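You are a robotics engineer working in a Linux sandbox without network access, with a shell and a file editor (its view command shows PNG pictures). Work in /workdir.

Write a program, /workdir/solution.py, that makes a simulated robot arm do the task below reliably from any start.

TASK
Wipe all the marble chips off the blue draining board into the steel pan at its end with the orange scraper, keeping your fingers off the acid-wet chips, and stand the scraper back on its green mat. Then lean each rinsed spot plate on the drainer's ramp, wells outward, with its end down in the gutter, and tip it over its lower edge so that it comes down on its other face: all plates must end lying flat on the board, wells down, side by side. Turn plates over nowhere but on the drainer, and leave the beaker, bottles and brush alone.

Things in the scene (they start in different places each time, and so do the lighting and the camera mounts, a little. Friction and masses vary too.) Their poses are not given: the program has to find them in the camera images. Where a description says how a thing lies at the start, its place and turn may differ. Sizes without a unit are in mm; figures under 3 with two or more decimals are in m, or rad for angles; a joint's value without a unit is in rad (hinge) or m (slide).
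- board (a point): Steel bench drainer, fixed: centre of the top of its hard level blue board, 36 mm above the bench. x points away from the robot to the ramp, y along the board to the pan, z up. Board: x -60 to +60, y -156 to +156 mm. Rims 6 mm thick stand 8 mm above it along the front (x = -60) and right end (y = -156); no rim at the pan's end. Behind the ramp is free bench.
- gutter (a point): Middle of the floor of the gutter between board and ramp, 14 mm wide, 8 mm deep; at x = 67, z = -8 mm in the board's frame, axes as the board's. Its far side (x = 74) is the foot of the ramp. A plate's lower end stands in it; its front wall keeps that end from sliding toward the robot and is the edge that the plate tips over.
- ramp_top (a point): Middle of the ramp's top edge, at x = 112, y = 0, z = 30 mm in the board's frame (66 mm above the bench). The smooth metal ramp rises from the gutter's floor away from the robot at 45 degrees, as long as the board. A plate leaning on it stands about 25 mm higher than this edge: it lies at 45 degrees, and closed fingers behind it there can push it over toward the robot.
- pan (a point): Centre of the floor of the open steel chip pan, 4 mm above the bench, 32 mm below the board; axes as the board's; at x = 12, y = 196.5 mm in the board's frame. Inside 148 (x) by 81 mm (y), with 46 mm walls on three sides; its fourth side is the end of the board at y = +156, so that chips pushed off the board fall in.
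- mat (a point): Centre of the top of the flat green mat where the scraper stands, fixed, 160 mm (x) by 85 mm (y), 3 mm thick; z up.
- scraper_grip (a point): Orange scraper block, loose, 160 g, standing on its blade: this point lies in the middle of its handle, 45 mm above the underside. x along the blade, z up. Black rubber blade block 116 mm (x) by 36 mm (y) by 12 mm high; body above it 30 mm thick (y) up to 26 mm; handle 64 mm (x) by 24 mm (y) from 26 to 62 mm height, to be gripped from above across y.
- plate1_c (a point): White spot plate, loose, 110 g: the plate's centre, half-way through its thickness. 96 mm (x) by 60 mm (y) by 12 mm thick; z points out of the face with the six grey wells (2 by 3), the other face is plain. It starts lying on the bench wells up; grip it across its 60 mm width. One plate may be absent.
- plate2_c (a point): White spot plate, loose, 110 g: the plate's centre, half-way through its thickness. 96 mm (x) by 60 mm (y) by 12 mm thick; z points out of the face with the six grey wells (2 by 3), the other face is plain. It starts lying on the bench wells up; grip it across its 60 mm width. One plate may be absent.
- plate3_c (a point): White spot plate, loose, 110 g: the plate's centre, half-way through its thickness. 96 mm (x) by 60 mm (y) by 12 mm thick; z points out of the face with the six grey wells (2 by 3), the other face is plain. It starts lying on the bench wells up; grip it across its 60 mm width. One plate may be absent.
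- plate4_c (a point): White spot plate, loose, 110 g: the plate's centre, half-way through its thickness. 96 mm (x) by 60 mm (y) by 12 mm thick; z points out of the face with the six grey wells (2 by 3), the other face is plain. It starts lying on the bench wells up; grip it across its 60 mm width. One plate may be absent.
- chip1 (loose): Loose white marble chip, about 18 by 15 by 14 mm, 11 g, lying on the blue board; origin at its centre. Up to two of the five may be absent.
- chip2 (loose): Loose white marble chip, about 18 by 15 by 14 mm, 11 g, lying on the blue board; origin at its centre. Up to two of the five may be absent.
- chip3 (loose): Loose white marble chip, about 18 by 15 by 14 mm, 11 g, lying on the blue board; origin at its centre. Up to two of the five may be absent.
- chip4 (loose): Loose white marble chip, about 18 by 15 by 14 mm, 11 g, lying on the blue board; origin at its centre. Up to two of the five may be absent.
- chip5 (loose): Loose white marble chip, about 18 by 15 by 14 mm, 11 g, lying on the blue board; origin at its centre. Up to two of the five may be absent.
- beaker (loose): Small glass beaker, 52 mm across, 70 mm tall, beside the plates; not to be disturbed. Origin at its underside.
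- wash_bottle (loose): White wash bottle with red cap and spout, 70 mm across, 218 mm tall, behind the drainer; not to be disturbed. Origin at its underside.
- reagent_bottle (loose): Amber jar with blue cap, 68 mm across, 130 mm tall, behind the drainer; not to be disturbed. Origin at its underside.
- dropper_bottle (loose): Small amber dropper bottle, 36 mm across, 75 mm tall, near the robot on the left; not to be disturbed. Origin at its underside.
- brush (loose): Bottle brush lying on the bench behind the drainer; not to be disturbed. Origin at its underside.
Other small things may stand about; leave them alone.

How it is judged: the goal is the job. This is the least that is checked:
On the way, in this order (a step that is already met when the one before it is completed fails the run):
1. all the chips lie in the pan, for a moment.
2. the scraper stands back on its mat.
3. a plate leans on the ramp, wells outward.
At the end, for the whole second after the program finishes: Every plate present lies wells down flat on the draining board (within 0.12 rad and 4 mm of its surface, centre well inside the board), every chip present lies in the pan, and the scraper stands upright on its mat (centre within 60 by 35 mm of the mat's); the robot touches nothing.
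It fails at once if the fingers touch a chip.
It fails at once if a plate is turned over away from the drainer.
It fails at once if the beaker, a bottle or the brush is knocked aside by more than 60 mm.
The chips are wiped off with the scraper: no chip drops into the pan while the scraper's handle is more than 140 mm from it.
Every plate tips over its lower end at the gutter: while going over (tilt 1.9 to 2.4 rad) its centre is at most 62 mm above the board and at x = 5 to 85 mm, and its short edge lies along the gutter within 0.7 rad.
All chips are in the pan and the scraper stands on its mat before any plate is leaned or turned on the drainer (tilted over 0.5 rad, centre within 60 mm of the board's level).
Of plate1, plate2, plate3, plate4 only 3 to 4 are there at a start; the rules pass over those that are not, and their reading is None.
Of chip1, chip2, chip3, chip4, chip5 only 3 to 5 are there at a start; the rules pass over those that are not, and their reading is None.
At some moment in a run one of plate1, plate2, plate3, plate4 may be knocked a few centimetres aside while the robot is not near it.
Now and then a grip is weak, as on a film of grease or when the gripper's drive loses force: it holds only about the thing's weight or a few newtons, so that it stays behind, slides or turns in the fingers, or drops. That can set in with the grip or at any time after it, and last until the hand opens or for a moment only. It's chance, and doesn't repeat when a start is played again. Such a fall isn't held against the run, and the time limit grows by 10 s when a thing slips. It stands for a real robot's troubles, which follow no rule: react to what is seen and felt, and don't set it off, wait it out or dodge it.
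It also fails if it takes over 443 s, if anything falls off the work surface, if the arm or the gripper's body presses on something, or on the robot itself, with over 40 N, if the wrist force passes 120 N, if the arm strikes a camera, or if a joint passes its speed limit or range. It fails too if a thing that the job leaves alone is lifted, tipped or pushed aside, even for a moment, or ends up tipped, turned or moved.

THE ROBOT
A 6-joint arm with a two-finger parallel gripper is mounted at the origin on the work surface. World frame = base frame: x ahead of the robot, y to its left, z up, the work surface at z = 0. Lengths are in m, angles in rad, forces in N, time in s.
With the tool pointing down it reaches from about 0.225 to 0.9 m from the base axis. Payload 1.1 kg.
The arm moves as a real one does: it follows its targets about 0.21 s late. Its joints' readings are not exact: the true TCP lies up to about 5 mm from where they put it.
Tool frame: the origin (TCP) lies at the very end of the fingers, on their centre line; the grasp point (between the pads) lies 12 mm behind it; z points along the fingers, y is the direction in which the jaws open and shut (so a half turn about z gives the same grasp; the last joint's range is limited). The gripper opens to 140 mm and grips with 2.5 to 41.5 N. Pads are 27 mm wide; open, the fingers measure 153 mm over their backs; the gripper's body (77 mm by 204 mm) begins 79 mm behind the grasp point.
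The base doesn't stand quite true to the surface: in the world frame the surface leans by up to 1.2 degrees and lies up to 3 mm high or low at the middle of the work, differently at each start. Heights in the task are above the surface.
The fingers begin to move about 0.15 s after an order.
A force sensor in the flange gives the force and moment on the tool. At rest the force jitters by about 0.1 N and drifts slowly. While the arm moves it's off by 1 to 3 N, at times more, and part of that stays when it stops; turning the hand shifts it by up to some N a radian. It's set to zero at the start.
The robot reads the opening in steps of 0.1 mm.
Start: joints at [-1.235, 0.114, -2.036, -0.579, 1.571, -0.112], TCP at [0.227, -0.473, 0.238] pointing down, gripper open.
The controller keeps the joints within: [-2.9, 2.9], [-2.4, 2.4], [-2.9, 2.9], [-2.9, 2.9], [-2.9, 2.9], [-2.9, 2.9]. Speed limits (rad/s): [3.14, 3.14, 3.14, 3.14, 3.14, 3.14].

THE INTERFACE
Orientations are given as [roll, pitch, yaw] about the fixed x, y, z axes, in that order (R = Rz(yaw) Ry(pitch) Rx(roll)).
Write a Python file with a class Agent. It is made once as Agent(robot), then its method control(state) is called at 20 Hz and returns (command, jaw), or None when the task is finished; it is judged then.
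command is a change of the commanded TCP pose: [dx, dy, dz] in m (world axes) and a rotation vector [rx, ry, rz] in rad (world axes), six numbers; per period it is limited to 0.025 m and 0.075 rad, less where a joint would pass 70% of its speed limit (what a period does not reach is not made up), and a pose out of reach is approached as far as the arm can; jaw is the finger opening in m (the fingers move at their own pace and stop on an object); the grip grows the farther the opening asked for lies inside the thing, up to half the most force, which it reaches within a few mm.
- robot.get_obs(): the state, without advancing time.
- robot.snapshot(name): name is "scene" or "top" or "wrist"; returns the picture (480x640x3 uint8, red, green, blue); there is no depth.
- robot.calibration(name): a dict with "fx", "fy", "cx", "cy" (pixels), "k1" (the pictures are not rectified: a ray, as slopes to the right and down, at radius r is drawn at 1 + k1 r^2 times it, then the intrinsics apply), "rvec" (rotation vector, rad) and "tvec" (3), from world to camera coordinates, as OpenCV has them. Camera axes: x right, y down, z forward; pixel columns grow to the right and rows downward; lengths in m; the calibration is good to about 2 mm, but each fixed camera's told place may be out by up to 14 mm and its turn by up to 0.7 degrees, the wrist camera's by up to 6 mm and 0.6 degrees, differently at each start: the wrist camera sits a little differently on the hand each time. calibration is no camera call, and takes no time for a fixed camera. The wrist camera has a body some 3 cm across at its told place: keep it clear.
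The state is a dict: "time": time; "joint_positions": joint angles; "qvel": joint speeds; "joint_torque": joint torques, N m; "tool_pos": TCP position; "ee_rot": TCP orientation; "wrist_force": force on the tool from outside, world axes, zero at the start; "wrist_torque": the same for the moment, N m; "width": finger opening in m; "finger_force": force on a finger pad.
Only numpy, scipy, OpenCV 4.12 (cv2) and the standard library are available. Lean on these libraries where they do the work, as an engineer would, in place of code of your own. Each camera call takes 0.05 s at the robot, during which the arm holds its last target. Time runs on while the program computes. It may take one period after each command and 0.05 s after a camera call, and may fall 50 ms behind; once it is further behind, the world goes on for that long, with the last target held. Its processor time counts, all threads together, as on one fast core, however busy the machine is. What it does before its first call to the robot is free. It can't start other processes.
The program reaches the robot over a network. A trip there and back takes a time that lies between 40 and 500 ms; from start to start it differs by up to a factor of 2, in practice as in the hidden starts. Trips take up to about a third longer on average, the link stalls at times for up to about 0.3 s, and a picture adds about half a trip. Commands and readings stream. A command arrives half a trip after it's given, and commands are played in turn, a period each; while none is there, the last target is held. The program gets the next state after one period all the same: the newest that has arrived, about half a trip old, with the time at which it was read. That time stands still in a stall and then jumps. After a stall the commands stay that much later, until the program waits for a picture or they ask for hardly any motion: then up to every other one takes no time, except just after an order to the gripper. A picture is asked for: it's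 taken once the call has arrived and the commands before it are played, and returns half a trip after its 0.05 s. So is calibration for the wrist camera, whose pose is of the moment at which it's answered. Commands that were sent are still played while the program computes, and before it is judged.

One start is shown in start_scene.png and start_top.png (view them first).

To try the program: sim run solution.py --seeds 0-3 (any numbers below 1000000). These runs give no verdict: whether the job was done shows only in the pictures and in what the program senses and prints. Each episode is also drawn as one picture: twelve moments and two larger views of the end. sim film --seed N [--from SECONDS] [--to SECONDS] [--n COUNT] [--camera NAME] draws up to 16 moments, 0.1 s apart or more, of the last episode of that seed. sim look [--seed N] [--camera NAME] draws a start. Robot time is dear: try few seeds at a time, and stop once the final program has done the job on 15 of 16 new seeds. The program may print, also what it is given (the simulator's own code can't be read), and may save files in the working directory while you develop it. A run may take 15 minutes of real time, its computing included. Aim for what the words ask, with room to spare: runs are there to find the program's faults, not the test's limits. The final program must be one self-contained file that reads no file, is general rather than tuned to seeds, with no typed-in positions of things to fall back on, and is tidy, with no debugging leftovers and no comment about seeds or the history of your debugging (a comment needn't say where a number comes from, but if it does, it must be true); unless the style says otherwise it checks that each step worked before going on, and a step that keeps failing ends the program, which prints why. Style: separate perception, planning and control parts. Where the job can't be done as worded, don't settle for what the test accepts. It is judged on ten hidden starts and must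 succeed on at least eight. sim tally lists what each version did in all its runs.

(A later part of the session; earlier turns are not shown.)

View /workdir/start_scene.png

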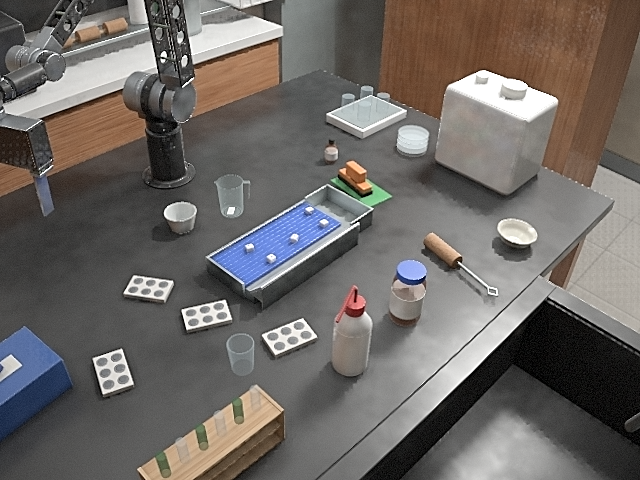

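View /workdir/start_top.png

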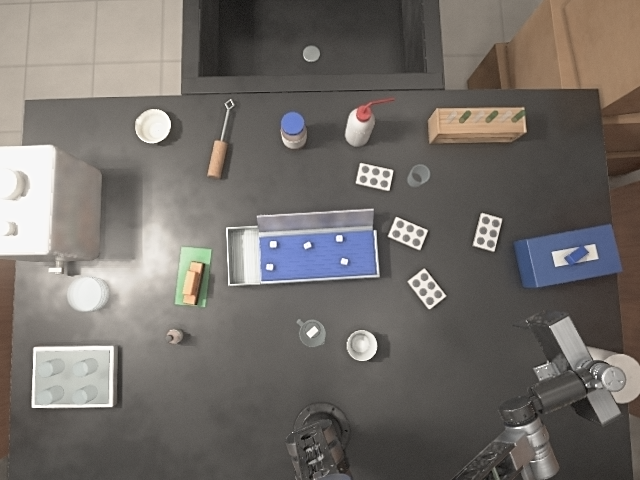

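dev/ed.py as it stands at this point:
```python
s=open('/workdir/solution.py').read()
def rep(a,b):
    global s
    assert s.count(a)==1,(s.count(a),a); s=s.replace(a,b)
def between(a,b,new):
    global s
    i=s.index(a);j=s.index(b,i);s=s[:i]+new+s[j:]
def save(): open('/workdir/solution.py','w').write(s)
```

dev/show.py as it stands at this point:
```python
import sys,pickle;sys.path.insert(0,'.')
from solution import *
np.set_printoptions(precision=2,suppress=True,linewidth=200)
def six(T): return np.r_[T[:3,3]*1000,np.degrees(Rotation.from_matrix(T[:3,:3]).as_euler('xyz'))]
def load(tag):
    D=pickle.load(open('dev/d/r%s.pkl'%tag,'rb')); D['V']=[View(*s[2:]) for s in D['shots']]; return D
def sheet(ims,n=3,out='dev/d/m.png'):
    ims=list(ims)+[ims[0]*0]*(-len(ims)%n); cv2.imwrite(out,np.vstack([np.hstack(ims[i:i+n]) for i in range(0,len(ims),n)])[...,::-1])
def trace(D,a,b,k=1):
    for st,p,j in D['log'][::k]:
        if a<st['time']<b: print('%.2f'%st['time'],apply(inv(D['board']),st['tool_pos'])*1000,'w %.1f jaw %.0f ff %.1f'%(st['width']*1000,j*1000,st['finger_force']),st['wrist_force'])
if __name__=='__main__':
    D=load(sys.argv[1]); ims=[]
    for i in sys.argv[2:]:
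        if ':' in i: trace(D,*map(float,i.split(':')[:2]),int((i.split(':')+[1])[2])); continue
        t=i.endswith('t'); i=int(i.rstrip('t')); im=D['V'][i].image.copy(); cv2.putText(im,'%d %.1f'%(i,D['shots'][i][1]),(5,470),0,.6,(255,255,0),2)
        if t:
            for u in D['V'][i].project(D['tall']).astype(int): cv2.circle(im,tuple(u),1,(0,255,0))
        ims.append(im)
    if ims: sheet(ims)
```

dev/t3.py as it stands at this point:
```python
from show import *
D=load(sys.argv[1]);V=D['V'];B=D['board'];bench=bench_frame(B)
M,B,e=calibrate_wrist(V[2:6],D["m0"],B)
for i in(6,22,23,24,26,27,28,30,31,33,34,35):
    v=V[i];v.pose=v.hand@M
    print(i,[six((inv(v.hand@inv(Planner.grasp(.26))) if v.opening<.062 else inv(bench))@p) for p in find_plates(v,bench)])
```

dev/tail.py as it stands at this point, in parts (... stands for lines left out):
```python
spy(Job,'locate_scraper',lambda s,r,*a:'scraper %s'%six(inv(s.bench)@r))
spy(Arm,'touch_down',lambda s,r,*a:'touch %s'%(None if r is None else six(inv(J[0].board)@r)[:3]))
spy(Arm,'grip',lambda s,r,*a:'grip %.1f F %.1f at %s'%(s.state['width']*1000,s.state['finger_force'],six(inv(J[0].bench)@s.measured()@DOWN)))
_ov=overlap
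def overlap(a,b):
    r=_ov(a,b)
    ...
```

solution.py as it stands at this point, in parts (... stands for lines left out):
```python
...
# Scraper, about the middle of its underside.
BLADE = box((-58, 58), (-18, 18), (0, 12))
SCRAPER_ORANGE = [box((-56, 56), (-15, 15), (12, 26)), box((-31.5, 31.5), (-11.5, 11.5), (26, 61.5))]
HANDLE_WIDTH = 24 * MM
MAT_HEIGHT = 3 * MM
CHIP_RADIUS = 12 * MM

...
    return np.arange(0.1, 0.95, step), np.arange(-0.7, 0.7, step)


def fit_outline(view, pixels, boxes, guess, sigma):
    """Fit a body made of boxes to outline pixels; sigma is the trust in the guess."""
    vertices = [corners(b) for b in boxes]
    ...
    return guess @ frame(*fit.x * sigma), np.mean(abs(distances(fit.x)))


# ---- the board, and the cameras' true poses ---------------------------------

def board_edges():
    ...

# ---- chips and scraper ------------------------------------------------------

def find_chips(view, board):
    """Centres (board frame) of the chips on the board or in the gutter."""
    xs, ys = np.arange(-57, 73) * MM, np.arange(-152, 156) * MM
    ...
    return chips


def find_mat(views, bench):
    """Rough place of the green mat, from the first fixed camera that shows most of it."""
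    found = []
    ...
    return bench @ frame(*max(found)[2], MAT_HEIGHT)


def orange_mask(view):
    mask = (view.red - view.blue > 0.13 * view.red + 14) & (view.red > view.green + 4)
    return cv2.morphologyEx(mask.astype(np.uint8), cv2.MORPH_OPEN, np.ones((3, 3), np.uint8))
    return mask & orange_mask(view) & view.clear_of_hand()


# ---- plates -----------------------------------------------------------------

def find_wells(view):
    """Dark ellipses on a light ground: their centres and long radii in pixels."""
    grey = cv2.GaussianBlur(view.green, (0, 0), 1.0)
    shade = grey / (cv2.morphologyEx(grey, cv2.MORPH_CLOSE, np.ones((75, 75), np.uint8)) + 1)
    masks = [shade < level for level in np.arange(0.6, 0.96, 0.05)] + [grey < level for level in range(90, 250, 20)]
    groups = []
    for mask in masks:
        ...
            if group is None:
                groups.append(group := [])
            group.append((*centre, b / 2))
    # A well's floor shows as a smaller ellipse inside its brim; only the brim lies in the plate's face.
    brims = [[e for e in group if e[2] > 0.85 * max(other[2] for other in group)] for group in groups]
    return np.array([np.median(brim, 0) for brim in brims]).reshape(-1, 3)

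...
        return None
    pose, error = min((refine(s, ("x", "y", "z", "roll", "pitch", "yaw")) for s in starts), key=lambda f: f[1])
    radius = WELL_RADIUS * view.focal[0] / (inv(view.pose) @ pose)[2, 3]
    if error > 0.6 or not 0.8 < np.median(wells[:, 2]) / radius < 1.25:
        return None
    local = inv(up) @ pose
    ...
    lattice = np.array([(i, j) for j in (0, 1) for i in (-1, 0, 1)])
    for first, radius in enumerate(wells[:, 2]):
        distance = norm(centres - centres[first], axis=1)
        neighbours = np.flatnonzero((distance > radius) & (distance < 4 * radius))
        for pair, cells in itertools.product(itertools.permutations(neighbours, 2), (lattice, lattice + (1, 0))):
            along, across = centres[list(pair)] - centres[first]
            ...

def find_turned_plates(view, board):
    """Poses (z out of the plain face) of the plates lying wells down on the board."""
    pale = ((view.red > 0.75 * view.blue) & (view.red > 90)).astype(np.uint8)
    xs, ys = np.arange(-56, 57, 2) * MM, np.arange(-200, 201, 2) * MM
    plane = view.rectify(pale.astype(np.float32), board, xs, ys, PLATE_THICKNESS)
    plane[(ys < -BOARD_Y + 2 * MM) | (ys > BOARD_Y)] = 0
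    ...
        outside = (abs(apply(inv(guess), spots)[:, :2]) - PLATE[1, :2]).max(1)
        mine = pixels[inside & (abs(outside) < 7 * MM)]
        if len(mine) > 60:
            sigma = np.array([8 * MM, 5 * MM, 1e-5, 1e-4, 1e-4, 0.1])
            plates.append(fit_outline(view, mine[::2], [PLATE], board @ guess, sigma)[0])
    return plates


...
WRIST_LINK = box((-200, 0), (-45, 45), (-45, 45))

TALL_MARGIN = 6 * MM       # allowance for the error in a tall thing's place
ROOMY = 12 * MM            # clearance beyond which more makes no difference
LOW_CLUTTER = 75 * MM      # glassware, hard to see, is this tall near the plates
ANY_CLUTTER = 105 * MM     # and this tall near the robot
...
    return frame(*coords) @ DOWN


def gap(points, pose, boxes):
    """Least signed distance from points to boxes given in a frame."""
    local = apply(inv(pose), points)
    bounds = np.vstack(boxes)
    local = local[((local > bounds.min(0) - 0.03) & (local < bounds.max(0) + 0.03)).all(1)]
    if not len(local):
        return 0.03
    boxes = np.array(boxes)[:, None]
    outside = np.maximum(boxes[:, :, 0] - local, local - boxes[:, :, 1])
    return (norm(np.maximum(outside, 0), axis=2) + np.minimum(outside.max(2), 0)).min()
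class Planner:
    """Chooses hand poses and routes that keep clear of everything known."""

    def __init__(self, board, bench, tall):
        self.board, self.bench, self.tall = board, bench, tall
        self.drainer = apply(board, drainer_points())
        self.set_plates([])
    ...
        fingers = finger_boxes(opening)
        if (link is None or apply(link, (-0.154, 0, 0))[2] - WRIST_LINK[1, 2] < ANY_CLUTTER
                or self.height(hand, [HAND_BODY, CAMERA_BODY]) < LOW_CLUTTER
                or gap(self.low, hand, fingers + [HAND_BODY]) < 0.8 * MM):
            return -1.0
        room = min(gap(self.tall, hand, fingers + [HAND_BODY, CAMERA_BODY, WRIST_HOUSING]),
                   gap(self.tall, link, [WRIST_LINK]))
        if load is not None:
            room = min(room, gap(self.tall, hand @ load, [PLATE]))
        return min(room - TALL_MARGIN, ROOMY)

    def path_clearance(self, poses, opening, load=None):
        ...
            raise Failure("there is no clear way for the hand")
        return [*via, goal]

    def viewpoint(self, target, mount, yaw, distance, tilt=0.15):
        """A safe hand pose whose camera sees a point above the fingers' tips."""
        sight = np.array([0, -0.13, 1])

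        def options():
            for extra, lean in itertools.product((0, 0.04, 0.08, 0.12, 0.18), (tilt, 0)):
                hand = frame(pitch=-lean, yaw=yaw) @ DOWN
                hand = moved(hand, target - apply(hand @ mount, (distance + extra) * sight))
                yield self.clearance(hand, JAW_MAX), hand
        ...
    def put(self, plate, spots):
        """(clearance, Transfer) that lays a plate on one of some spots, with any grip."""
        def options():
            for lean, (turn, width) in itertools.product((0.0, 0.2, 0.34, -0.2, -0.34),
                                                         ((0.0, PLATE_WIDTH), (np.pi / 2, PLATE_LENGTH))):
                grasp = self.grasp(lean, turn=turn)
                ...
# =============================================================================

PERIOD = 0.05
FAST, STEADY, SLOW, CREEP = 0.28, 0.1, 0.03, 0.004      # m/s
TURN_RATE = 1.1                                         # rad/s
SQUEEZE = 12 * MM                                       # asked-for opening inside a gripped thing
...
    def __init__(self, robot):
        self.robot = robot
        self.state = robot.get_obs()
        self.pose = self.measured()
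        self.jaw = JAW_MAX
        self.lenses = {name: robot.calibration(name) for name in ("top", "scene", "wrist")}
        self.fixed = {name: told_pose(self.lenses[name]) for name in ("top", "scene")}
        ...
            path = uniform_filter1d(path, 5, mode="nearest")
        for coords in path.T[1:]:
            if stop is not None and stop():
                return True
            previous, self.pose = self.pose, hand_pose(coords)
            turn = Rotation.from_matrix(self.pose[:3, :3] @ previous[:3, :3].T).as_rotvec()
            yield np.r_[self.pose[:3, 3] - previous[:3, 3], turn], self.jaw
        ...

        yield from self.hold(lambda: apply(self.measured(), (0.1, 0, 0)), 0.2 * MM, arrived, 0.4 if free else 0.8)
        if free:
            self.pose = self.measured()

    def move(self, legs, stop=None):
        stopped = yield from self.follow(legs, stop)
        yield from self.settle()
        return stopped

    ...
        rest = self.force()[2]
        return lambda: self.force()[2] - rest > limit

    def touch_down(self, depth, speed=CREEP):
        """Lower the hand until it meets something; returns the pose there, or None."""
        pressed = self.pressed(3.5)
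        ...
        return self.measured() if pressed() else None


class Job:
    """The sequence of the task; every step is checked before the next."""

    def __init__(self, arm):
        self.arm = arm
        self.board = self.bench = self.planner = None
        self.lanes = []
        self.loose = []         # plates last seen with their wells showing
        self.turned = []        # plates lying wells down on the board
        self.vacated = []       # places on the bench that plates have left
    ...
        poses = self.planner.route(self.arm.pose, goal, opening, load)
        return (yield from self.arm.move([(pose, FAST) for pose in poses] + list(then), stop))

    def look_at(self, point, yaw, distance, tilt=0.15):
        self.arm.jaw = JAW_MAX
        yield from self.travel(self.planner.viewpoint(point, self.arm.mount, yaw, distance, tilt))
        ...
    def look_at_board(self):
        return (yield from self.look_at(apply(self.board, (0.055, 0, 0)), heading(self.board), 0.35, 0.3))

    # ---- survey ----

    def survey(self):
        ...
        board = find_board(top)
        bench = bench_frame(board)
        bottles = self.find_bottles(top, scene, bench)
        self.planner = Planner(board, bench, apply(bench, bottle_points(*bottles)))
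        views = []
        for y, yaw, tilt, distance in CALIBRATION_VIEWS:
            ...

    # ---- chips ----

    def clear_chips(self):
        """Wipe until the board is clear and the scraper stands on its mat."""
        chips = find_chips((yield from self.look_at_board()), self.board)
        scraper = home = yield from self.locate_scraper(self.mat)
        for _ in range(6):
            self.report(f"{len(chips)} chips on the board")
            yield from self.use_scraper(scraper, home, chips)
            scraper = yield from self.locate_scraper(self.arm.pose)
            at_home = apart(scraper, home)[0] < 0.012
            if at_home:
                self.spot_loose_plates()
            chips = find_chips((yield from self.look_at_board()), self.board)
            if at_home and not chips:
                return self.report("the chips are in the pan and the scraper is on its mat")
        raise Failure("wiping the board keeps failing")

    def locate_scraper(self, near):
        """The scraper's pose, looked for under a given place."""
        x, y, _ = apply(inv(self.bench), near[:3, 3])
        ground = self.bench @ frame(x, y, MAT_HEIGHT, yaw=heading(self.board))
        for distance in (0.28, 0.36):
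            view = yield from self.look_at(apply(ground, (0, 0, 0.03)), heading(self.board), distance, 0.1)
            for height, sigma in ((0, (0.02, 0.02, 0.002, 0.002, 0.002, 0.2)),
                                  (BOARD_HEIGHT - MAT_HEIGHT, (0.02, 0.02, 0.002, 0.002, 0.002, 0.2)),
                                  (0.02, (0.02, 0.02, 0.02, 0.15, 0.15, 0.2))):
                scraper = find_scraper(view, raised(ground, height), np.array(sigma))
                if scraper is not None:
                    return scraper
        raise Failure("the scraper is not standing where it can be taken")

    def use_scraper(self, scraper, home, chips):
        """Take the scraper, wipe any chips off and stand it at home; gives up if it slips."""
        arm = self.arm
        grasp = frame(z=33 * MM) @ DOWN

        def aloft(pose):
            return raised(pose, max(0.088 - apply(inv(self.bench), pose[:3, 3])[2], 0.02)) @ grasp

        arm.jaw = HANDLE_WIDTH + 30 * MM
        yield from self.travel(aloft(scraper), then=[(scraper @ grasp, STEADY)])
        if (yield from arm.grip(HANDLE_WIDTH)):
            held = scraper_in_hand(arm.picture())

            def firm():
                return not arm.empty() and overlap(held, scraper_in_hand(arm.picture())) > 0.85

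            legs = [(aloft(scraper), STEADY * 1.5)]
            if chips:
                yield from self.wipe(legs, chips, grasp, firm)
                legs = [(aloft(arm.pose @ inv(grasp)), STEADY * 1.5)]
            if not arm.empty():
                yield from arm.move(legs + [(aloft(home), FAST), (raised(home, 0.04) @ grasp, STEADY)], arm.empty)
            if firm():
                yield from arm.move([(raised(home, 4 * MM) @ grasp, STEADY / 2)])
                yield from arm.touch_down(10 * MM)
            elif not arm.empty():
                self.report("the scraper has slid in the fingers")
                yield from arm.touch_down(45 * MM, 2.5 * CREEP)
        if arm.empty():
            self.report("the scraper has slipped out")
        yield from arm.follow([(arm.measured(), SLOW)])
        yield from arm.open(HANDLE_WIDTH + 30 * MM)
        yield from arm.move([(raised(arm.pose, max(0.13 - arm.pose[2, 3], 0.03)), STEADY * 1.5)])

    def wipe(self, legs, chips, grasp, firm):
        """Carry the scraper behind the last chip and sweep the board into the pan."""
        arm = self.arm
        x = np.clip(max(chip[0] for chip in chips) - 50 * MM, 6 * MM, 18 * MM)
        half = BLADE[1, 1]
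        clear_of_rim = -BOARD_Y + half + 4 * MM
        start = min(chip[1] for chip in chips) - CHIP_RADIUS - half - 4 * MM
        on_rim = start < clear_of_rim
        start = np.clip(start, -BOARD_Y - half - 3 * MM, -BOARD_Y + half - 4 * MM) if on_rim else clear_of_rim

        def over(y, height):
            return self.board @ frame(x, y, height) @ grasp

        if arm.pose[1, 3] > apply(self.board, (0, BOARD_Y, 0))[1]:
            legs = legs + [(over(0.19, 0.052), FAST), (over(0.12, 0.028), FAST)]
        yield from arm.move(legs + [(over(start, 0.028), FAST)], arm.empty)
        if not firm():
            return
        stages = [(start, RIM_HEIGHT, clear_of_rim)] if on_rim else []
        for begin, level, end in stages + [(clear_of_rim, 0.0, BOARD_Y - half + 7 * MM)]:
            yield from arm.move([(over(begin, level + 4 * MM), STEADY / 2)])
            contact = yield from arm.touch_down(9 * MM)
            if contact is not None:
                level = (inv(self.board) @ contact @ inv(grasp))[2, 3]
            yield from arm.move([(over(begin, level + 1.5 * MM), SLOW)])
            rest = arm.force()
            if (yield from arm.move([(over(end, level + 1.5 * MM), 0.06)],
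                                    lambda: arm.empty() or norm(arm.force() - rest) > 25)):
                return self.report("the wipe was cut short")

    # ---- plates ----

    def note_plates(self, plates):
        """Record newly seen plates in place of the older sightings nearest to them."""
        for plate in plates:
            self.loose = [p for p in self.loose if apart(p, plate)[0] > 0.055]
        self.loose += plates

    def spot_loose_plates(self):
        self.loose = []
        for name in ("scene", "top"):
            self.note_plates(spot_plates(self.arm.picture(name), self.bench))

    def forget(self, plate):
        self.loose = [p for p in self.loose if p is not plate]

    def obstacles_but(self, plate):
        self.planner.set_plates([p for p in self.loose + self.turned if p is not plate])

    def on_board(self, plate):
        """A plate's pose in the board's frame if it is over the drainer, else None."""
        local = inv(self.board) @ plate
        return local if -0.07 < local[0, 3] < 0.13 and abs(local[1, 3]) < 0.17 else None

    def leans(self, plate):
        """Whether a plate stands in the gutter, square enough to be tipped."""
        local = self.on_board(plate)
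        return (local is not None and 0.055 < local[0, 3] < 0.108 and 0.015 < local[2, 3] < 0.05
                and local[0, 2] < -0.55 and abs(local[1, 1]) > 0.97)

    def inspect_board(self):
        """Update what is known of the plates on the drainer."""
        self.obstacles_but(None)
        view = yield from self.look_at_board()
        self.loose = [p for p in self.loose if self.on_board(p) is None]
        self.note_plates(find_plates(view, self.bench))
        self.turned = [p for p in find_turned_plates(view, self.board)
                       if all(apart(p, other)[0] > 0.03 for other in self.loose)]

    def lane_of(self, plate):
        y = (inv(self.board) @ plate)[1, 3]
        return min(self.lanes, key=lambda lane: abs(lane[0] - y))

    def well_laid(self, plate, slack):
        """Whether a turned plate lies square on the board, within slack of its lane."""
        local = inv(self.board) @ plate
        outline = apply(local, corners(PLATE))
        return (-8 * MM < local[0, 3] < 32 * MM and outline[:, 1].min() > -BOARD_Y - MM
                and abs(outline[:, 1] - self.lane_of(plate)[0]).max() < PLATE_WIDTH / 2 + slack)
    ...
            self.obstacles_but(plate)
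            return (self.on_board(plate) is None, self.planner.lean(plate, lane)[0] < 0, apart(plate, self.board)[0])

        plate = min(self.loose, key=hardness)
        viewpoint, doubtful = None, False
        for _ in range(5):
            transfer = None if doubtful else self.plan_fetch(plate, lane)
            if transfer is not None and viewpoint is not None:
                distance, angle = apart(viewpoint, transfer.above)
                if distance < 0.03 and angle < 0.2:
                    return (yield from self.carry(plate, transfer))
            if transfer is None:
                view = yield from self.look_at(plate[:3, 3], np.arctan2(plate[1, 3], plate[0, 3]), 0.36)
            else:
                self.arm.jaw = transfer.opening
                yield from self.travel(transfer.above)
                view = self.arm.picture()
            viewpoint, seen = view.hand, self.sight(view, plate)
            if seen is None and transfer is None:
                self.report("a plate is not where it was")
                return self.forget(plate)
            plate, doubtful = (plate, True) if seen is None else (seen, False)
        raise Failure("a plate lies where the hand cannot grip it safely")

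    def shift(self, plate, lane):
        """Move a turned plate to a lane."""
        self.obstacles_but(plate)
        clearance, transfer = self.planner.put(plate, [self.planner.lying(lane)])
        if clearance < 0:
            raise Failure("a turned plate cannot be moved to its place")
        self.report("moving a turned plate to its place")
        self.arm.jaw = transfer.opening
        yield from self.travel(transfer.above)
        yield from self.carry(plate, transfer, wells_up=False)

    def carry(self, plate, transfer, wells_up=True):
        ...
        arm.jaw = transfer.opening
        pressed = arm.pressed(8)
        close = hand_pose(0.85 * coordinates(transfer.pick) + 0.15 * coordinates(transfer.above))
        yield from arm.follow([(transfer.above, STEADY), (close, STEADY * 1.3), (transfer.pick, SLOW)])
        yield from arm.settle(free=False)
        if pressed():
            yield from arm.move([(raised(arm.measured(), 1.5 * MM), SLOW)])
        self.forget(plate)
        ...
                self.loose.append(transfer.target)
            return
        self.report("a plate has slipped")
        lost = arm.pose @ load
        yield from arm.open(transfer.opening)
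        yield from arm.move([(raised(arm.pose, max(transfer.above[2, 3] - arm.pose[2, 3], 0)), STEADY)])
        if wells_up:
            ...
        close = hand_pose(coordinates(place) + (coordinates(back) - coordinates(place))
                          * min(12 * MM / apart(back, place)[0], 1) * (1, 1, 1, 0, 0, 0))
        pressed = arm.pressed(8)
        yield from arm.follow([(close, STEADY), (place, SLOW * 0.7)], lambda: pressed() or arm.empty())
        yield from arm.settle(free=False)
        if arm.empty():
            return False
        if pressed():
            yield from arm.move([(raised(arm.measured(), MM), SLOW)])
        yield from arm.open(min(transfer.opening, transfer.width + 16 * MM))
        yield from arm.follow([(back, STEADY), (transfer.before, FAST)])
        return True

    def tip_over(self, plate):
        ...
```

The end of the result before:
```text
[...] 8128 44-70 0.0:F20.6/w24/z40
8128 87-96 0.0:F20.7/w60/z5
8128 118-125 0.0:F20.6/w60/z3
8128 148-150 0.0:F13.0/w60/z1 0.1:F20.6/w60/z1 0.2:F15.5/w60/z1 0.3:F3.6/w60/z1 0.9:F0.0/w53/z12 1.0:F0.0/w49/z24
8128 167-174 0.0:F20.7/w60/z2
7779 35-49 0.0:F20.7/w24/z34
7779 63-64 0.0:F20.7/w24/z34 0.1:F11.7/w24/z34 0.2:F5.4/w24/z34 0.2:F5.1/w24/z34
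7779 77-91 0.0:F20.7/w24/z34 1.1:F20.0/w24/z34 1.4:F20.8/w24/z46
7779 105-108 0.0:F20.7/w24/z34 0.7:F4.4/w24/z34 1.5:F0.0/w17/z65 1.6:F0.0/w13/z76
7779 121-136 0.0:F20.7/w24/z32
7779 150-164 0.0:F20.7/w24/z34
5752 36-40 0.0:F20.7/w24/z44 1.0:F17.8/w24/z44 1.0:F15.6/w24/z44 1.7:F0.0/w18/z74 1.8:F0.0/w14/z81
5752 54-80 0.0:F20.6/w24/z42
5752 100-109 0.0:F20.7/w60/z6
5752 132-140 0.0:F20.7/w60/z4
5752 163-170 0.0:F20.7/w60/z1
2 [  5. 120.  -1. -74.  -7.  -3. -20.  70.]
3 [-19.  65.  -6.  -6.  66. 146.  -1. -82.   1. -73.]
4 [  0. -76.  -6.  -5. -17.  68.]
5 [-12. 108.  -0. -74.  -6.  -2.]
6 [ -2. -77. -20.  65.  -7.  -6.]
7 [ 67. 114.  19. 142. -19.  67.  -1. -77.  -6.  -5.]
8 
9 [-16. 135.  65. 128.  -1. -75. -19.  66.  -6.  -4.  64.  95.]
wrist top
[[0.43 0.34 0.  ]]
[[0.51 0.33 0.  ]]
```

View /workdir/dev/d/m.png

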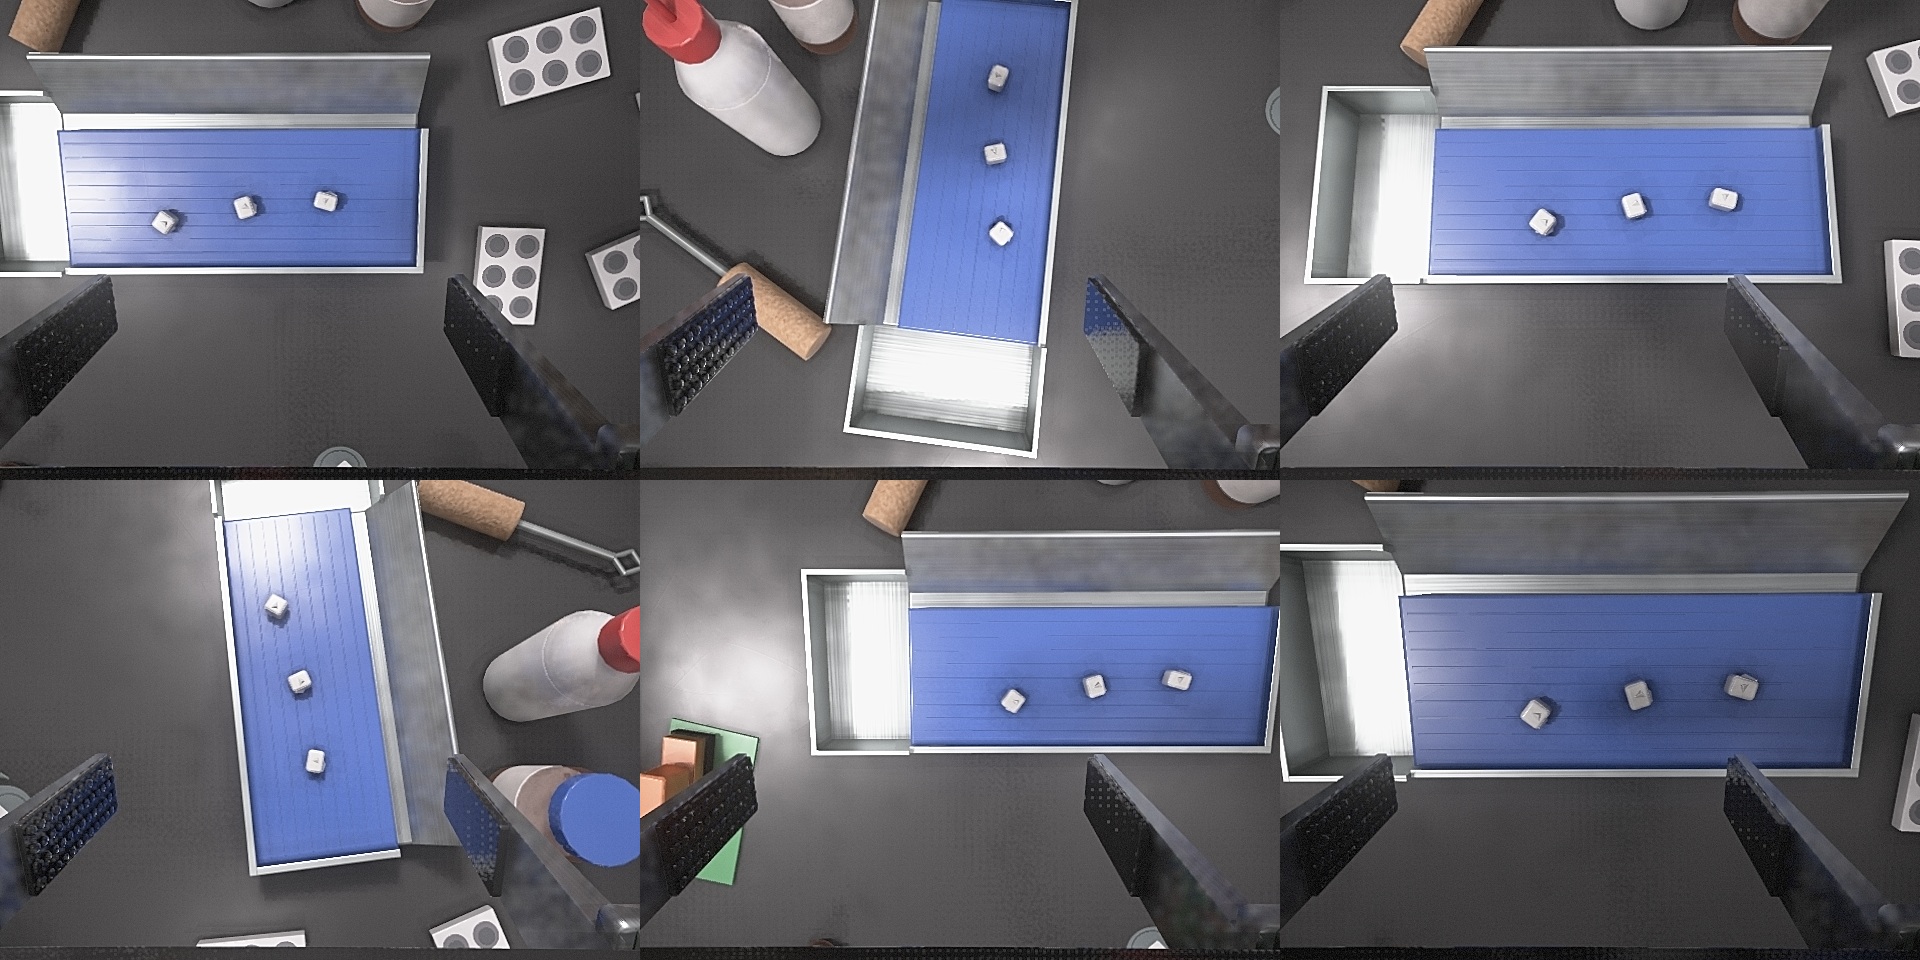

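```bash
cd /workdir/dev; python3 - <<'E'
from ed import *
between("def fit_outline(","# ---- the board, and",'''def fit_outline(sightings, boxes, guess, sigma):
    """Fit a body made of boxes to (view, outline pixels) pairs: its pose and the mean error in pixels.

    sigma tells how far the guess may be out in x, y, z, roll, pitch and yaw.
    """
    vertices, sigma = [corners(b) for b in boxes], np.array(sigma)

    def outside(view, pixels, points):
        drawn = view.project(points)
        hull = drawn[cv2.convexHull(drawn.astype(np.float32), returnPoints=False)[:, 0]]
        edge = np.roll(hull, -1, 0) - hull
        normal = edge[:, ::-1] * (1, -1) / norm(edge, axis=1, keepdims=True)
        return (pixels @ normal.T - (hull * normal).sum(1)).max(1)

    def errors(change):
        pose = guess @ frame(*change * sigma)
        return np.concatenate([np.min([outside(view, pixels, apply(pose, points)) for points in vertices], 0)
                               for view, pixels in sightings])

    fit = least_squares(lambda c: np.r_[errors(c), c], np.zeros(6), loss="soft_l1", max_nfev=25)
    return guess @ frame(*fit.x * sigma), np.mean(abs(errors(fit.x)))


''')
rep('''            sigma = np.array([8 * MM, 5 * MM, 1e-5, 1e-4, 1e-4, 0.1])
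            plates.append(fit_outline(view, mine[::2], [PLATE], board @ guess, sigma)[0])
''','''            plates.append(fit_outline([(view, mine[::2])], [PLATE], board @ guess, (0.008, 0.005, 0, 0, 0, 0.1))[0])
''')
between("def find_chips(","def find_mat(",'''def pale_mask(view):
    """Pixels that are light and not blue."""
    return ((view.red > 0.78 * view.blue) & (view.red > 90)).astype(np.uint8)


def glare_on_board(view, board):
    """Share of the board's area that does not look blue."""
    return view.rectify(pale_mask(view), board, np.arange(-50, 51, 2) * MM, np.arange(-146, 147, 2) * MM, 0).mean()


def find_chips(view, board):
    """Centres (board frame) of the chips on the board or in the gutter."""
    chips = []
    ys, level = np.arange(-152, 156) * MM, 4 * MM
    for xs, surround in ((np.arange(-57, 58) * MM, (41, 41)), (np.arange(61, 75) * MM, (41, 1))):
        plane = cv2.GaussianBlur(view.rectify(view.red, board, xs, ys, level), (0, 0), 0.8)
        mask = cv2.morphologyEx(plane, cv2.MORPH_TOPHAT, np.ones(surround, np.uint8)) > 40
        mask = mask & view.rectify(view.clear_of_hand() & pale_mask(view), board, xs, ys, level)
        mask = cv2.morphologyEx(mask, cv2.MORPH_OPEN, np.ones((6, 6), np.uint8))
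        contrast = cv2.morphologyEx(plane, cv2.MORPH_GRADIENT, np.ones((5, min(surround[1], 5)), np.uint8))
        for outline in blobs(mask, 50):
            if np.percentile(contrast[outline[:, 1], outline[:, 0]], 60) < 45:     # glare has no sharp edge
                continue
            cells = np.argwhere(cv2.drawContours(np.zeros_like(mask), [outline], 0, 1, -1))
            pixel = view.project(apply(board, (xs[cells[:, 1]].mean(), ys[cells[:, 0]].mean(), level)))
            chips.append(view.on_plane(pixel, board, 7 * MM)[0])
    return chips


def agreed_chips(sightings):
    """The chips that at least two of several lists have."""
    chips = []
    for first, second in itertools.combinations(sightings, 2):
        for a, b in itertools.product(first, second):
            if norm(a - b) < 9 * MM and all(norm(a - chip) > CHIP_RADIUS for chip in chips):
                chips.append((a + b) / 2)
    return chips


''')
between("def orange_mask(","# ---- plates ---",'''def orange_outline(view, near):
    """The scraper-sized orange patch nearest a point: its whole outline and the trustworthy part of it."""
    orange = (view.red - view.blue > 0.13 * view.red + 14) & (view.red > view.green + 4)
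    glare = (view.red > 190) & (view.red > np.maximum(view.green, view.blue) - 6) & ~orange
    glare = cv2.morphologyEx(glare.astype(np.uint8), cv2.MORPH_OPEN, np.ones((2, 2), np.uint8))
    seen = view.clear_of_hand()
    trusted = cv2.erode(seen & (1 - glare), np.ones((5, 5), np.uint8), borderValue=0)
    mask = cv2.morphologyEx(orange.astype(np.uint8), cv2.MORPH_CLOSE, np.ones((5, 5), np.uint8))
    mask = cv2.morphologyEx(mask & seen, cv2.MORPH_OPEN, np.ones((3, 3), np.uint8))
    expected = view.project(near)
    outline = min(blobs(mask, 900), key=lambda o: norm(o.mean(0) - expected), default=None)
    if outline is None or norm(outline.mean(0) - expected) > 200:
        return None
    return outline, outline[trusted[outline[:, 1], outline[:, 0]] > 0][::3].astype(float)


def scraper_middle(view, near):
    """Rough place of the scraper's orange part, taken to be at the height of the point near."""
    patch = orange_outline(view, near)
    return None if patch is None else view.on_plane(patch[0], frame(), near[2]).mean(0)


def find_scraper(views, near, bench):
    """Pose of the scraper close to a point, standing or fallen, from views in different directions; or None."""
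    patches = [(view, patch) for view in views if (patch := orange_outline(view, near)) is not None]
    sightings = [(view, trusted) for view, (_, trusted) in patches if len(trusted) > 20]
    if len(sightings) < 2:
        return None
    middles = [outline.mean(0) for _, (outline, _) in patches]
    middle = least_squares(lambda p: np.concatenate([view.project(p) - m for (view, _), m in zip(patches, middles)]),
                           near).x
    place = apply(inv(bench), middle)
    view, (outline, _) = patches[0]
    _, size, angle = cv2.minAreaRect(view.on_plane(outline, bench, place[2])[:, :2].astype(np.float32))
    yaw = wrap(np.radians(angle) + (size[0] < size[1]) * np.pi / 2, np.pi)

    def fit(roll, tilt):
        guess = bench @ frame(*place, roll=roll, yaw=yaw) @ frame(z=-0.03)
        return fit_outline(sightings, SCRAPER_ORANGE, guess, (0.02, 0.02, 0.02, tilt, tilt, 0.2))

    level, level_error = fit(0, 0)
    if level_error < 0.9:
        return level
    pose, error = min((fit(roll, 0.2) for roll in (0, 1.7, -1.7, 0.8, -0.8)), key=lambda f: f[1])
    if level_error < min(1.4 * error, 1.6):
        return level
    return pose if error < 1.3 else None


def held_scraper(view, expected):
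    """The scraper's pose between the fingers, where it can only slide or turn along the pads; or None."""
    patch = orange_outline(view, apply(expected, (0, 0, 0.045)))
    if patch is None or len(patch[1]) < 10:
        return None
    pads = expected @ frame(z=0.045)
    boxes = [part - (0, 0, 0.045) for part in SCRAPER_ORANGE]
    return fit_outline([(view, patch[1])], boxes, pads, (0.004, 0.0005, 0.004, 0, 0.05, 0.01))[0] @ frame(z=-0.045)


''')
rep("    pale = ((view.red > 0.75 * view.blue) & (view.red > 90)).astype(np.uint8)\n","    pale = pale_mask(view)\n")
rep("np.arange(0.6, 0.96, 0.05)]","(0.6, 0.66, 0.72, 0.78, 0.84, 0.9, 0.94, 0.97)]")
rep("if error > 0.6 or not 0.8 < np.median(wells[:, 2]) / radius < 1.25:","if error > max(0.6, 0.035 * radius) or not 0.55 < np.median(wells[:, 2]) / radius < 1.25:")
rep("(distance < 4 * radius)","(distance < 5 * radius)")
rep("    # A well's floor shows as a smaller ellipse inside its brim; only the brim lies in the plate's face.\n","    # A well shows as two nested ellipses; the outer one is the truer, but glare may leave only the inner.\n")

# planner margins and viewpoints
rep("bounds.min(0) - 0.03) & (local < bounds.max(0) + 0.03)","bounds.min(0) - reach) & (local < bounds.max(0) + reach)")
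rep("        return 0.03\n","        return reach\n")
rep('''def gap(points, pose, boxes):
    """Least signed distance from points to boxes given in a frame."""''','''def gap(points, pose, boxes, reach=0.06):
    """Least signed distance from points to boxes given in a frame; points beyond reach are passed over."""''')
rep("gap(self.low, hand, fingers + [HAND_BODY]) < 0.8 * MM","gap(self.low, hand, fingers + [HAND_BODY], 2 * MM) < 0.8 * MM")
rep('''    def __init__(self, board, bench, tall):
        self.board, self.bench, self.tall = board, bench, tall''','''    def __init__(self, board, bench, tall, margin=TALL_MARGIN):
        self.board, self.bench, self.tall, self.margin = board, bench, tall, margin''')
rep("return min(room - TALL_MARGIN, ROOMY)","return min(room - self.margin, ROOMY)")
rep("ROOMY = 12 * MM ","ROUGH_MARGIN = 35 * MM     # the same before the cameras are calibrated\nROOMY = 12 * MM ")
rep("apply(bench, bottle_points(*bottles)))","apply(bench, bottle_points(*bottles)), ROUGH_MARGIN)")
rep("def viewpoint(self, target, mount, yaw, distance, tilt=0.15):","def viewpoint(self, target, mount, yaw, distance, tilt, roll):")
rep("hand = frame(pitch=-lean, yaw=yaw) @ DOWN","hand = frame(roll=roll, pitch=-lean, yaw=yaw) @ DOWN")
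rep("(0.0, 0.2, 0.34, -0.2, -0.34),","(0.0, 0.2, 0.34, -0.2, -0.34, 0.6, -0.6),")
between("    def look_at(self","    # ---- survey",'''    def look_at(self, point, yaw, distance, tilt=0.15, roll=0.0):
        self.arm.jaw = JAW_MAX
        yield from self.travel(self.planner.viewpoint(point, self.arm.mount, yaw, distance, tilt, roll))
        return self.arm.picture()

    def look_at_board(self, roll):
        return (yield from self.look_at(apply(self.board, (0.055, 0, 0)), heading(self.board), 0.36, 0.3, roll))

''')
rep('''        self.lanes = []
''','''        self.mat = None
        self.lanes = []
        self.rolls = [0.0, 0.33, -0.33]     # ways to look at the board, the one with least glare first
''')
rep('''                return True
            previous''','''                self.stopped_at = self.measured()
                return True
            previous''')
rep("        self.pose = self.measured()\n        self.jaw = JAW_MAX","        self.pose = self.stopped_at = self.measured()\n        self.jaw = JAW_MAX")
between("    def clear_chips(self):","    # ---- plates ----\n",'''    def clear_chips(self):
        """Wipe until the board is clear and the scraper stands on its mat."""
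        chips = yield from self.count_chips()
        scraper = home = yield from self.locate_scraper(self.mat)
        for _ in range(7):
            wiping = bool(chips)
            if (yield from self.take_scraper(scraper)):
                self.report(f"wiping {len(chips)} chips" if wiping else "taking the scraper to its mat")
                left_at = yield from self.use_scraper(home, chips)
            else:
                wiping, left_at = False, scraper
            scraper = yield from self.locate_scraper(left_at)
            at_home = apart(scraper, home)[0] < 0.012 and scraper[2, 2] > 0.99
            if wiping:
                self.spot_loose_plates()
                chips = yield from self.count_chips()
            if at_home and not chips:
                return self.report("the chips are in the pan and the scraper is on its mat")
        raise Failure("wiping the board keeps failing")

    def count_chips(self):
        """The chips left on the drainer; anything doubtful is looked at from three sides."""
        glare, sightings = {}, []
        for roll in self.rolls:
            view = yield from self.look_at_board(roll)
            glare[roll] = glare_on_board(view, self.board)
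            sightings.append(find_chips(view, self.board))
            if len(sightings) == 1 and not sightings[0] and glare[roll] < 0.004:
                return []
        self.rolls.sort(key=lambda roll: round(glare[roll] / 0.01))
        return agreed_chips(sightings)

    def locate_scraper(self, near):
        """The scraper's pose, looked for about a given place."""
        x, y, _ = apply(inv(self.bench), near[:3, 3])
        middle = apply(self.bench, (x, y, 0.04))
        views = []
        for yaw, tilt, distance in ((0.0, 0.1, 0.31), (1.0, 0.55, 0.33), (-0.4, 0.55, 0.33), (0.6, 0.1, 0.36)):
            views.append((yield from self.look_at(middle - (0, 0.03, 0), heading(self.board) + yaw, distance, tilt)))
            scraper = find_scraper(views, middle, self.bench)
            if scraper is not None:
                return scraper
            seen = scraper_middle(views[-1], middle)
            middle = middle if seen is None else seen
        raise Failure("the scraper is not to be found")

    def aloft(self, hand):
        """A hand pose raised so that the scraper in it passes over the small things."""
        return raised(hand, max(0.12 - apply(inv(self.bench), hand[:3, 3])[2], 0.02))

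    def take_scraper(self, scraper):
        """Grip the scraper's handle from above; returns whether it is held."""
        if scraper[2, 2] < 0.8:
            raise Failure("the scraper has fallen over")
        pick = scraper @ SCRAPER_GRASP
        self.arm.jaw = HANDLE_OPENING
        yield from self.travel(self.aloft(pick), then=[(pick, STEADY)])
        if (yield from self.arm.grip(HANDLE_WIDTH)):
            return True
        self.report("the grip on the scraper is weak")
        yield from self.release_scraper()
        return False

    def release_scraper(self):
        yield from self.arm.follow([(self.arm.measured(), SLOW)])
        yield from self.arm.open(HANDLE_OPENING)
        yield from self.arm.follow([(raised(self.aloft(self.arm.pose), 0.02), BRISK)])

    def scraper_slide(self):
        """How far the blade's ends are from where a good grip has them."""
        view = self.arm.picture()
        expected = view.hand @ inv(SCRAPER_GRASP)
        seen = held_scraper(view, expected)
        ends = corners(BLADE)
        return 0.0 if seen is None else norm(apply(seen, ends) - apply(expected, ends), axis=1).max()

    def use_scraper(self, home, chips):
        """Wipe any chips off and stand the scraper at home; returns the place where it was left or lost."""
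        arm = self.arm
        place = home @ SCRAPER_GRASP
        if chips:
            yield from self.wipe(chips)
        if not arm.empty():
            yield from arm.move([(self.aloft(arm.pose), BRISK), (self.aloft(place), FAST), (raised(place, 0.04), STEADY)],
                                arm.empty)
        if arm.empty():
            self.report("the scraper has slipped out")
            home = arm.stopped_at
        else:
            yield from arm.touch_down(place, min(self.scraper_slide() + 4 * MM, 0.04))
        yield from self.release_scraper()
        return home

    def wipe(self, chips):
        """Carry the scraper behind the last chip and sweep the board into the pan."""
        arm = self.arm
        x = np.clip(max(chip[0] for chip in chips) - 50 * MM, 6 * MM, 18 * MM)
        half = BLADE[1, 1]
        clear_of_rim = -BOARD_Y + half + 4 * MM
        behind_chips = min(chip[1] for chip in chips) - CHIP_RADIUS - half - 4 * MM
        strokes = [(clear_of_rim, 0.0, BOARD_Y - half + 7 * MM)]
        if behind_chips < clear_of_rim:     # no room for the blade: begin with it on top of the rim
            strokes.insert(0, (np.clip(behind_chips, -BOARD_Y - half - 3 * MM, -BOARD_Y + half - 4 * MM),
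                               RIM_HEIGHT, clear_of_rim))

        def over(y, height):
            return self.board @ frame(x, y, height) @ SCRAPER_GRASP

        legs = [(self.aloft(arm.pose), BRISK)]
        if (inv(self.board) @ arm.pose)[1, 3] > BOARD_Y:
            legs += [(over(0.19, 0.052), FAST), (over(0.12, 0.028), FAST)]
        yield from arm.move(legs + [(over(strokes[0][0], 0.028), FAST)], arm.empty)
        if arm.empty():
            return
        if self.scraper_slide() > 8 * MM:
            return self.report("the scraper has slid in the fingers")
        for begin, level, end in strokes:
            contact = yield from arm.touch_down(over(begin, level), 4 * MM)
            if contact is not None:
                level = (inv(self.board) @ contact @ inv(SCRAPER_GRASP))[2, 3]
            yield from arm.move([(over(begin, level + 1.5 * MM), SLOW)])
            rest = arm.force()
            if (yield from arm.move([(over(end, level + 1.5 * MM), 0.06)],
                                    lambda: arm.empty() or norm(arm.force() - rest) > 25)):
                return self.report("the wipe was cut short")

''')
between("    def touch_down(","class Job:",'''    def touch_down(self, goal, doubt):
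        """Feel for a surface expected at goal, from doubt above it; returns the pose at contact, or None."""
        pressed = self.pressed(4.5)
        yield from self.move([(raised(goal, doubt), STEADY / 2)], pressed, free=False)
        if not pressed():
            pressed = self.pressed(3.5)
            yield from self.move([(raised(goal, -5 * MM), CREEP)], pressed, free=False)
        return self.measured() if pressed() else None


''')
rep('''    def move(self, legs, stop=None):
        stopped = yield from self.follow(legs, stop)
        yield from self.settle()''','''    def move(self, legs, stop=None, free=True):
        stopped = yield from self.follow(legs, stop)
        yield from self.settle(free)''')
rep("FAST, STEADY, SLOW, CREEP = 0.28, 0.1, 0.03, 0.004      # m/s","FAST, BRISK, STEADY, SLOW, CREEP = 0.28, 0.15, 0.1, 0.03, 0.004     # m/s")
s_=None
import ed; ed.s=ed.s.replace("STEADY * 1.5","BRISK")
rep("HANDLE_WIDTH = 24 * MM\n","HANDLE_WIDTH, HANDLE_OPENING = 24 * MM, 54 * MM\nSCRAPER_GRASP = frame(z=33 * MM) @ DOWN\n")
between("    def inspect_board(self):","    def lane_of",'''    def inspect_board(self):
        """Update what is known of the plates on the drainer, trying other sides if one is missed."""
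        self.obstacles_but(None)
        expected = len(self.turned) + sum(self.on_board(p) is not None for p in self.loose)
        results = []
        for roll in self.rolls:
            view = yield from self.look_at_board(roll)
            showing = [p for p in find_plates(view, self.bench) if self.on_board(p) is not None]
            turned = [p for p in find_turned_plates(view, self.board)
                      if all(apart(p, other)[0] > 0.03 for other in showing)]
            results.append((showing, turned))
            if len(showing) + len(turned) >= expected:
                break
        showing, self.turned = max(results, key=lambda result: len(result[0]) + len(result[1]))
        self.loose = [p for p in self.loose if self.on_board(p) is None] + showing

''')
rep('''        yield from self.arm.follow([(raised(self.arm.pose, 0.045), BRISK)])
        self.forget(plate)
''','''        yield from self.arm.follow([(raised(self.arm.pose, 0.045), BRISK)])
''')
between("        plate = min(self.loose, key=hardness)","    def shift(",'''        plate = min(self.loose, key=hardness)
        for _ in range(4):
            transfer = self.plan_fetch(plate, lane)
            seen = None
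            if transfer is not None:
                yield from self.hover(transfer)
                seen = self.sight(self.arm.picture(), plate)
            for tilt, roll, distance in ((0.3, 0.0, 0.33), (0.1, 0.4, 0.33), (0.1, -0.4, 0.4)):
                if seen is None:
                    bearing = np.arctan2(plate[1, 3], plate[0, 3])
                    seen = self.sight((yield from self.look_at(plate[:3, 3], bearing, distance, tilt, roll)), plate)
            if seen is None:
                self.report("a plate is not where it was")
                return self.forget(plate)
            stayed, plate = apart(seen, plate)[0] < 0.02, seen
            transfer = self.plan_fetch(plate, lane)
            if transfer is not None and stayed:
                return (yield from self.carry(plate, transfer))
        raise Failure("a plate lies where the hand cannot grip it safely")

    def hover(self, transfer):
        self.arm.jaw = transfer.opening
        distance, angle = apart(self.arm.pose, transfer.above)
        if distance > 0.012 or angle > 0.06:
            yield from self.travel(transfer.above)

''')
rep('''        self.arm.jaw = transfer.opening
        yield from self.travel(transfer.above)
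        yield from self.carry(plate, transfer, wells_up=False)''','''        yield from self.carry(plate, transfer, wells_up=False)''')
rep('''        arm.jaw = transfer.opening
        pressed = arm.pressed(8)
        close =''','''        yield from self.hover(transfer)
        pressed = arm.pressed(8)
        close =''')
rep('''        yield from arm.follow([(transfer.above, STEADY), (close, STEADY * 1.3), (transfer.pick, SLOW)])
        yield from arm.settle(free=False)
''','''        yield from arm.move([(transfer.above, STEADY), (close, BRISK), (transfer.pick, SLOW)], free=False)
''')
rep('''        yield from arm.follow([(close, STEADY), (place, SLOW * 0.7)], lambda: pressed() or arm.empty())
        yield from arm.settle(free=False)
''','''        yield from arm.move([(close, STEADY), (place, SLOW * 0.7)], lambda: pressed() or arm.empty(), free=False)
''')
rep("        lost = arm.pose @ load\n","        lost = arm.stopped_at if arm.empty() else arm.pose\n")
save()
t=open('tail.py').read()
a=t.index("_ov=overlap");b=t.index("M0=[]")
t=t[:a]+'''spy(Job,'count_chips',lambda s,r:'chips %s rolls %s'%([(c[:2]*1000).round() for c in r],s.rolls))
_sl=Job.scraper_slide
def sl(s):
    r=_sl(s); print('   slide %.1f'%(r*1000)); return r
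Job.scraper_slide=sl
'''+t[b:]
open('tail.py','w').write(t)
E
cd ..; cat > dev/t3.py <<'E'
from show import *
for tag in ('3528','7779','5752'):
    D=load(tag);V=D['V'];B=D['board'];bench=bench_frame(B)
    for i,v in enumerate(V):
        if v.hand is None: continue
        v.pose=v.hand@D['mount']
        if i in (2,3,4,5,6,7,9) or (tag=='5752' and i==22): print(tag,i,'%.3f'%glare_on_board(v,B),(np.array(find_chips(v,B)).reshape(-1,3)[:,:2].ravel()*1000).round())
        if abs(v.opening-.024)<.002 and i<26:
            e=v.hand@inv(SCRAPER_GRASP);h=held_scraper(v,e);print('  held',i,None if h is None else six(inv(e)@h))
        if tag=='5752' and i>35: print(i,[six(inv(bench)@p) for p in find_plates(v,bench)])
D=load('5752');v=D['V'][21]
for u in[(110,250),(116,160)]: print(v.on_plane(u,bench,0))
E
python3 dev/t3.py
```

```text
3528 2 0.180 [ -6.  -3.  -1. -74. -19.  69.  67. 151.]
3528 3 0.031 [  0. -76.  -5.  -5. -18.  65.]
3528 4 0.031 [  0. -75. -18.  66.  -5.  -5.]
3528 5 0.203 [ -6.  -3.  -0. -74. -18.  70.]
3528 6 0.031 [ -1. -76.  -6.  -5. -19.  66.]
3528 7 0.046 [ -1. -76.  -6.  -5. -19.  67.   8. 147.]
3528 9 0.099 [ -0. -75.  -5.  -4. -18.  67.]
  held 11 [ 3.32 -0.37 -1.49  0.   -6.35 -0.37]
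  held 12 [ 2.37  0.03 -0.86 -0.   -4.07  0.13]
  held 13 [ 1.66 -0.66 -0.57  0.   -1.46  0.36]
  held 16 [-4.39 -1.82 -7.78 -0.    4.48 -1.14]
  held 17 [  4.85  -0.81 -10.19  -0.    -4.87  -0.17]
  held 18 [ 3.35 -2.08 -7.69  0.    1.76 -0.26]
  held 21 [-4.06 -1.67 -7.29 -0.    6.47 -0.86]
  held 22 [  4.77  -0.73 -10.26   0.    -4.8   -0.22]
  held 23 [ 3.26 -2.13 -7.85  0.    1.76 -0.16]
7779 2 0.030 [ 38. 136.  40.  21. -21. -70.]
7779 3 0.031 [-21. -71.  41.  18.  39. 135.]
7779 4 0.033 [ 38. 135.  41.  19. -21. -71.]
7779 5 0.031 [ 38. 137.  40.  21. -21. -69.]
7779 6 0.030 [ 41.  18.  38. 135. -21. -72.]
7779 7 0.030 [ 38. 136.  41.  19. -22. -71.]
7779 9 0.041 [ 38. 136. -21. -71.  41.  20.]
  held 11 [ 0.48 -0.34 -0.27  0.   -1.18 -0.26]
  held 12 [ 1.09 -0.21 -2.84  0.   -2.44 -0.36]
  held 13 [ 0.65 -0.4  -0.43  0.   -1.04 -0.12]
  held 22 [ 0.54 -0.37  0.17  0.   -1.21 -0.21]
  held 23 [ 1.33 -0.07 -5.86  0.   -2.39 -1.04]
  held 24 [ 1.34 -0.18 -3.78  0.   -1.85 -0.92]
5752 2 0.038 [ -8.  71.  19. 125.  31. -93.]
5752 3 0.030 [ 32. -95.  19. 122.  -7.  69.]
5752 4 0.040 [ 32. -94.  19. 123.  -6.  70.]
5752 5 0.032 [ 19. 125.  -7.  72.  31. -92.]
5752 6 0.041 [ 31. -95.  -8.  69.  18. 122.]
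5752 7 0.035 [ -7.  70.  19. 124.  32. -94.]
5752 9 0.048 [ -7.  70.  19. 124.  31. -94.]
  held 11 [ 1.87  0.21 -3.07 -0.   -1.5  -0.39]
  held 16 [ 2.5   0.19 -0.41  0.   -2.35 -0.15]
  held 17 [ 1.93  0.03 -0.    0.   -0.95 -0.31]
  held 18 [ 1.92 -0.04  0.03 -0.   -0.69 -0.29]
5752 22 0.018 []
36 [array([ 504.17, -395.68,    5.26,    0.  ,    0.  ,  -12.51])]
37 [array([ 502.77, -395.19,    4.81,    0.  ,    0.  ,  -12.54])]
38 [array([ 504.08, -395.66,    5.11,    0.  ,    0.  ,  -12.49])]
39 [array([ 502.74, -395.18,    4.56,    0.  ,    0.  ,  -12.53])]
40 [array([ 504.08, -395.66,    5.12,    0.  ,    0.  ,  -12.5 ])]
[[0.47 0.6  0.  ]]
[[0.73 0.6  0.  ]]
```

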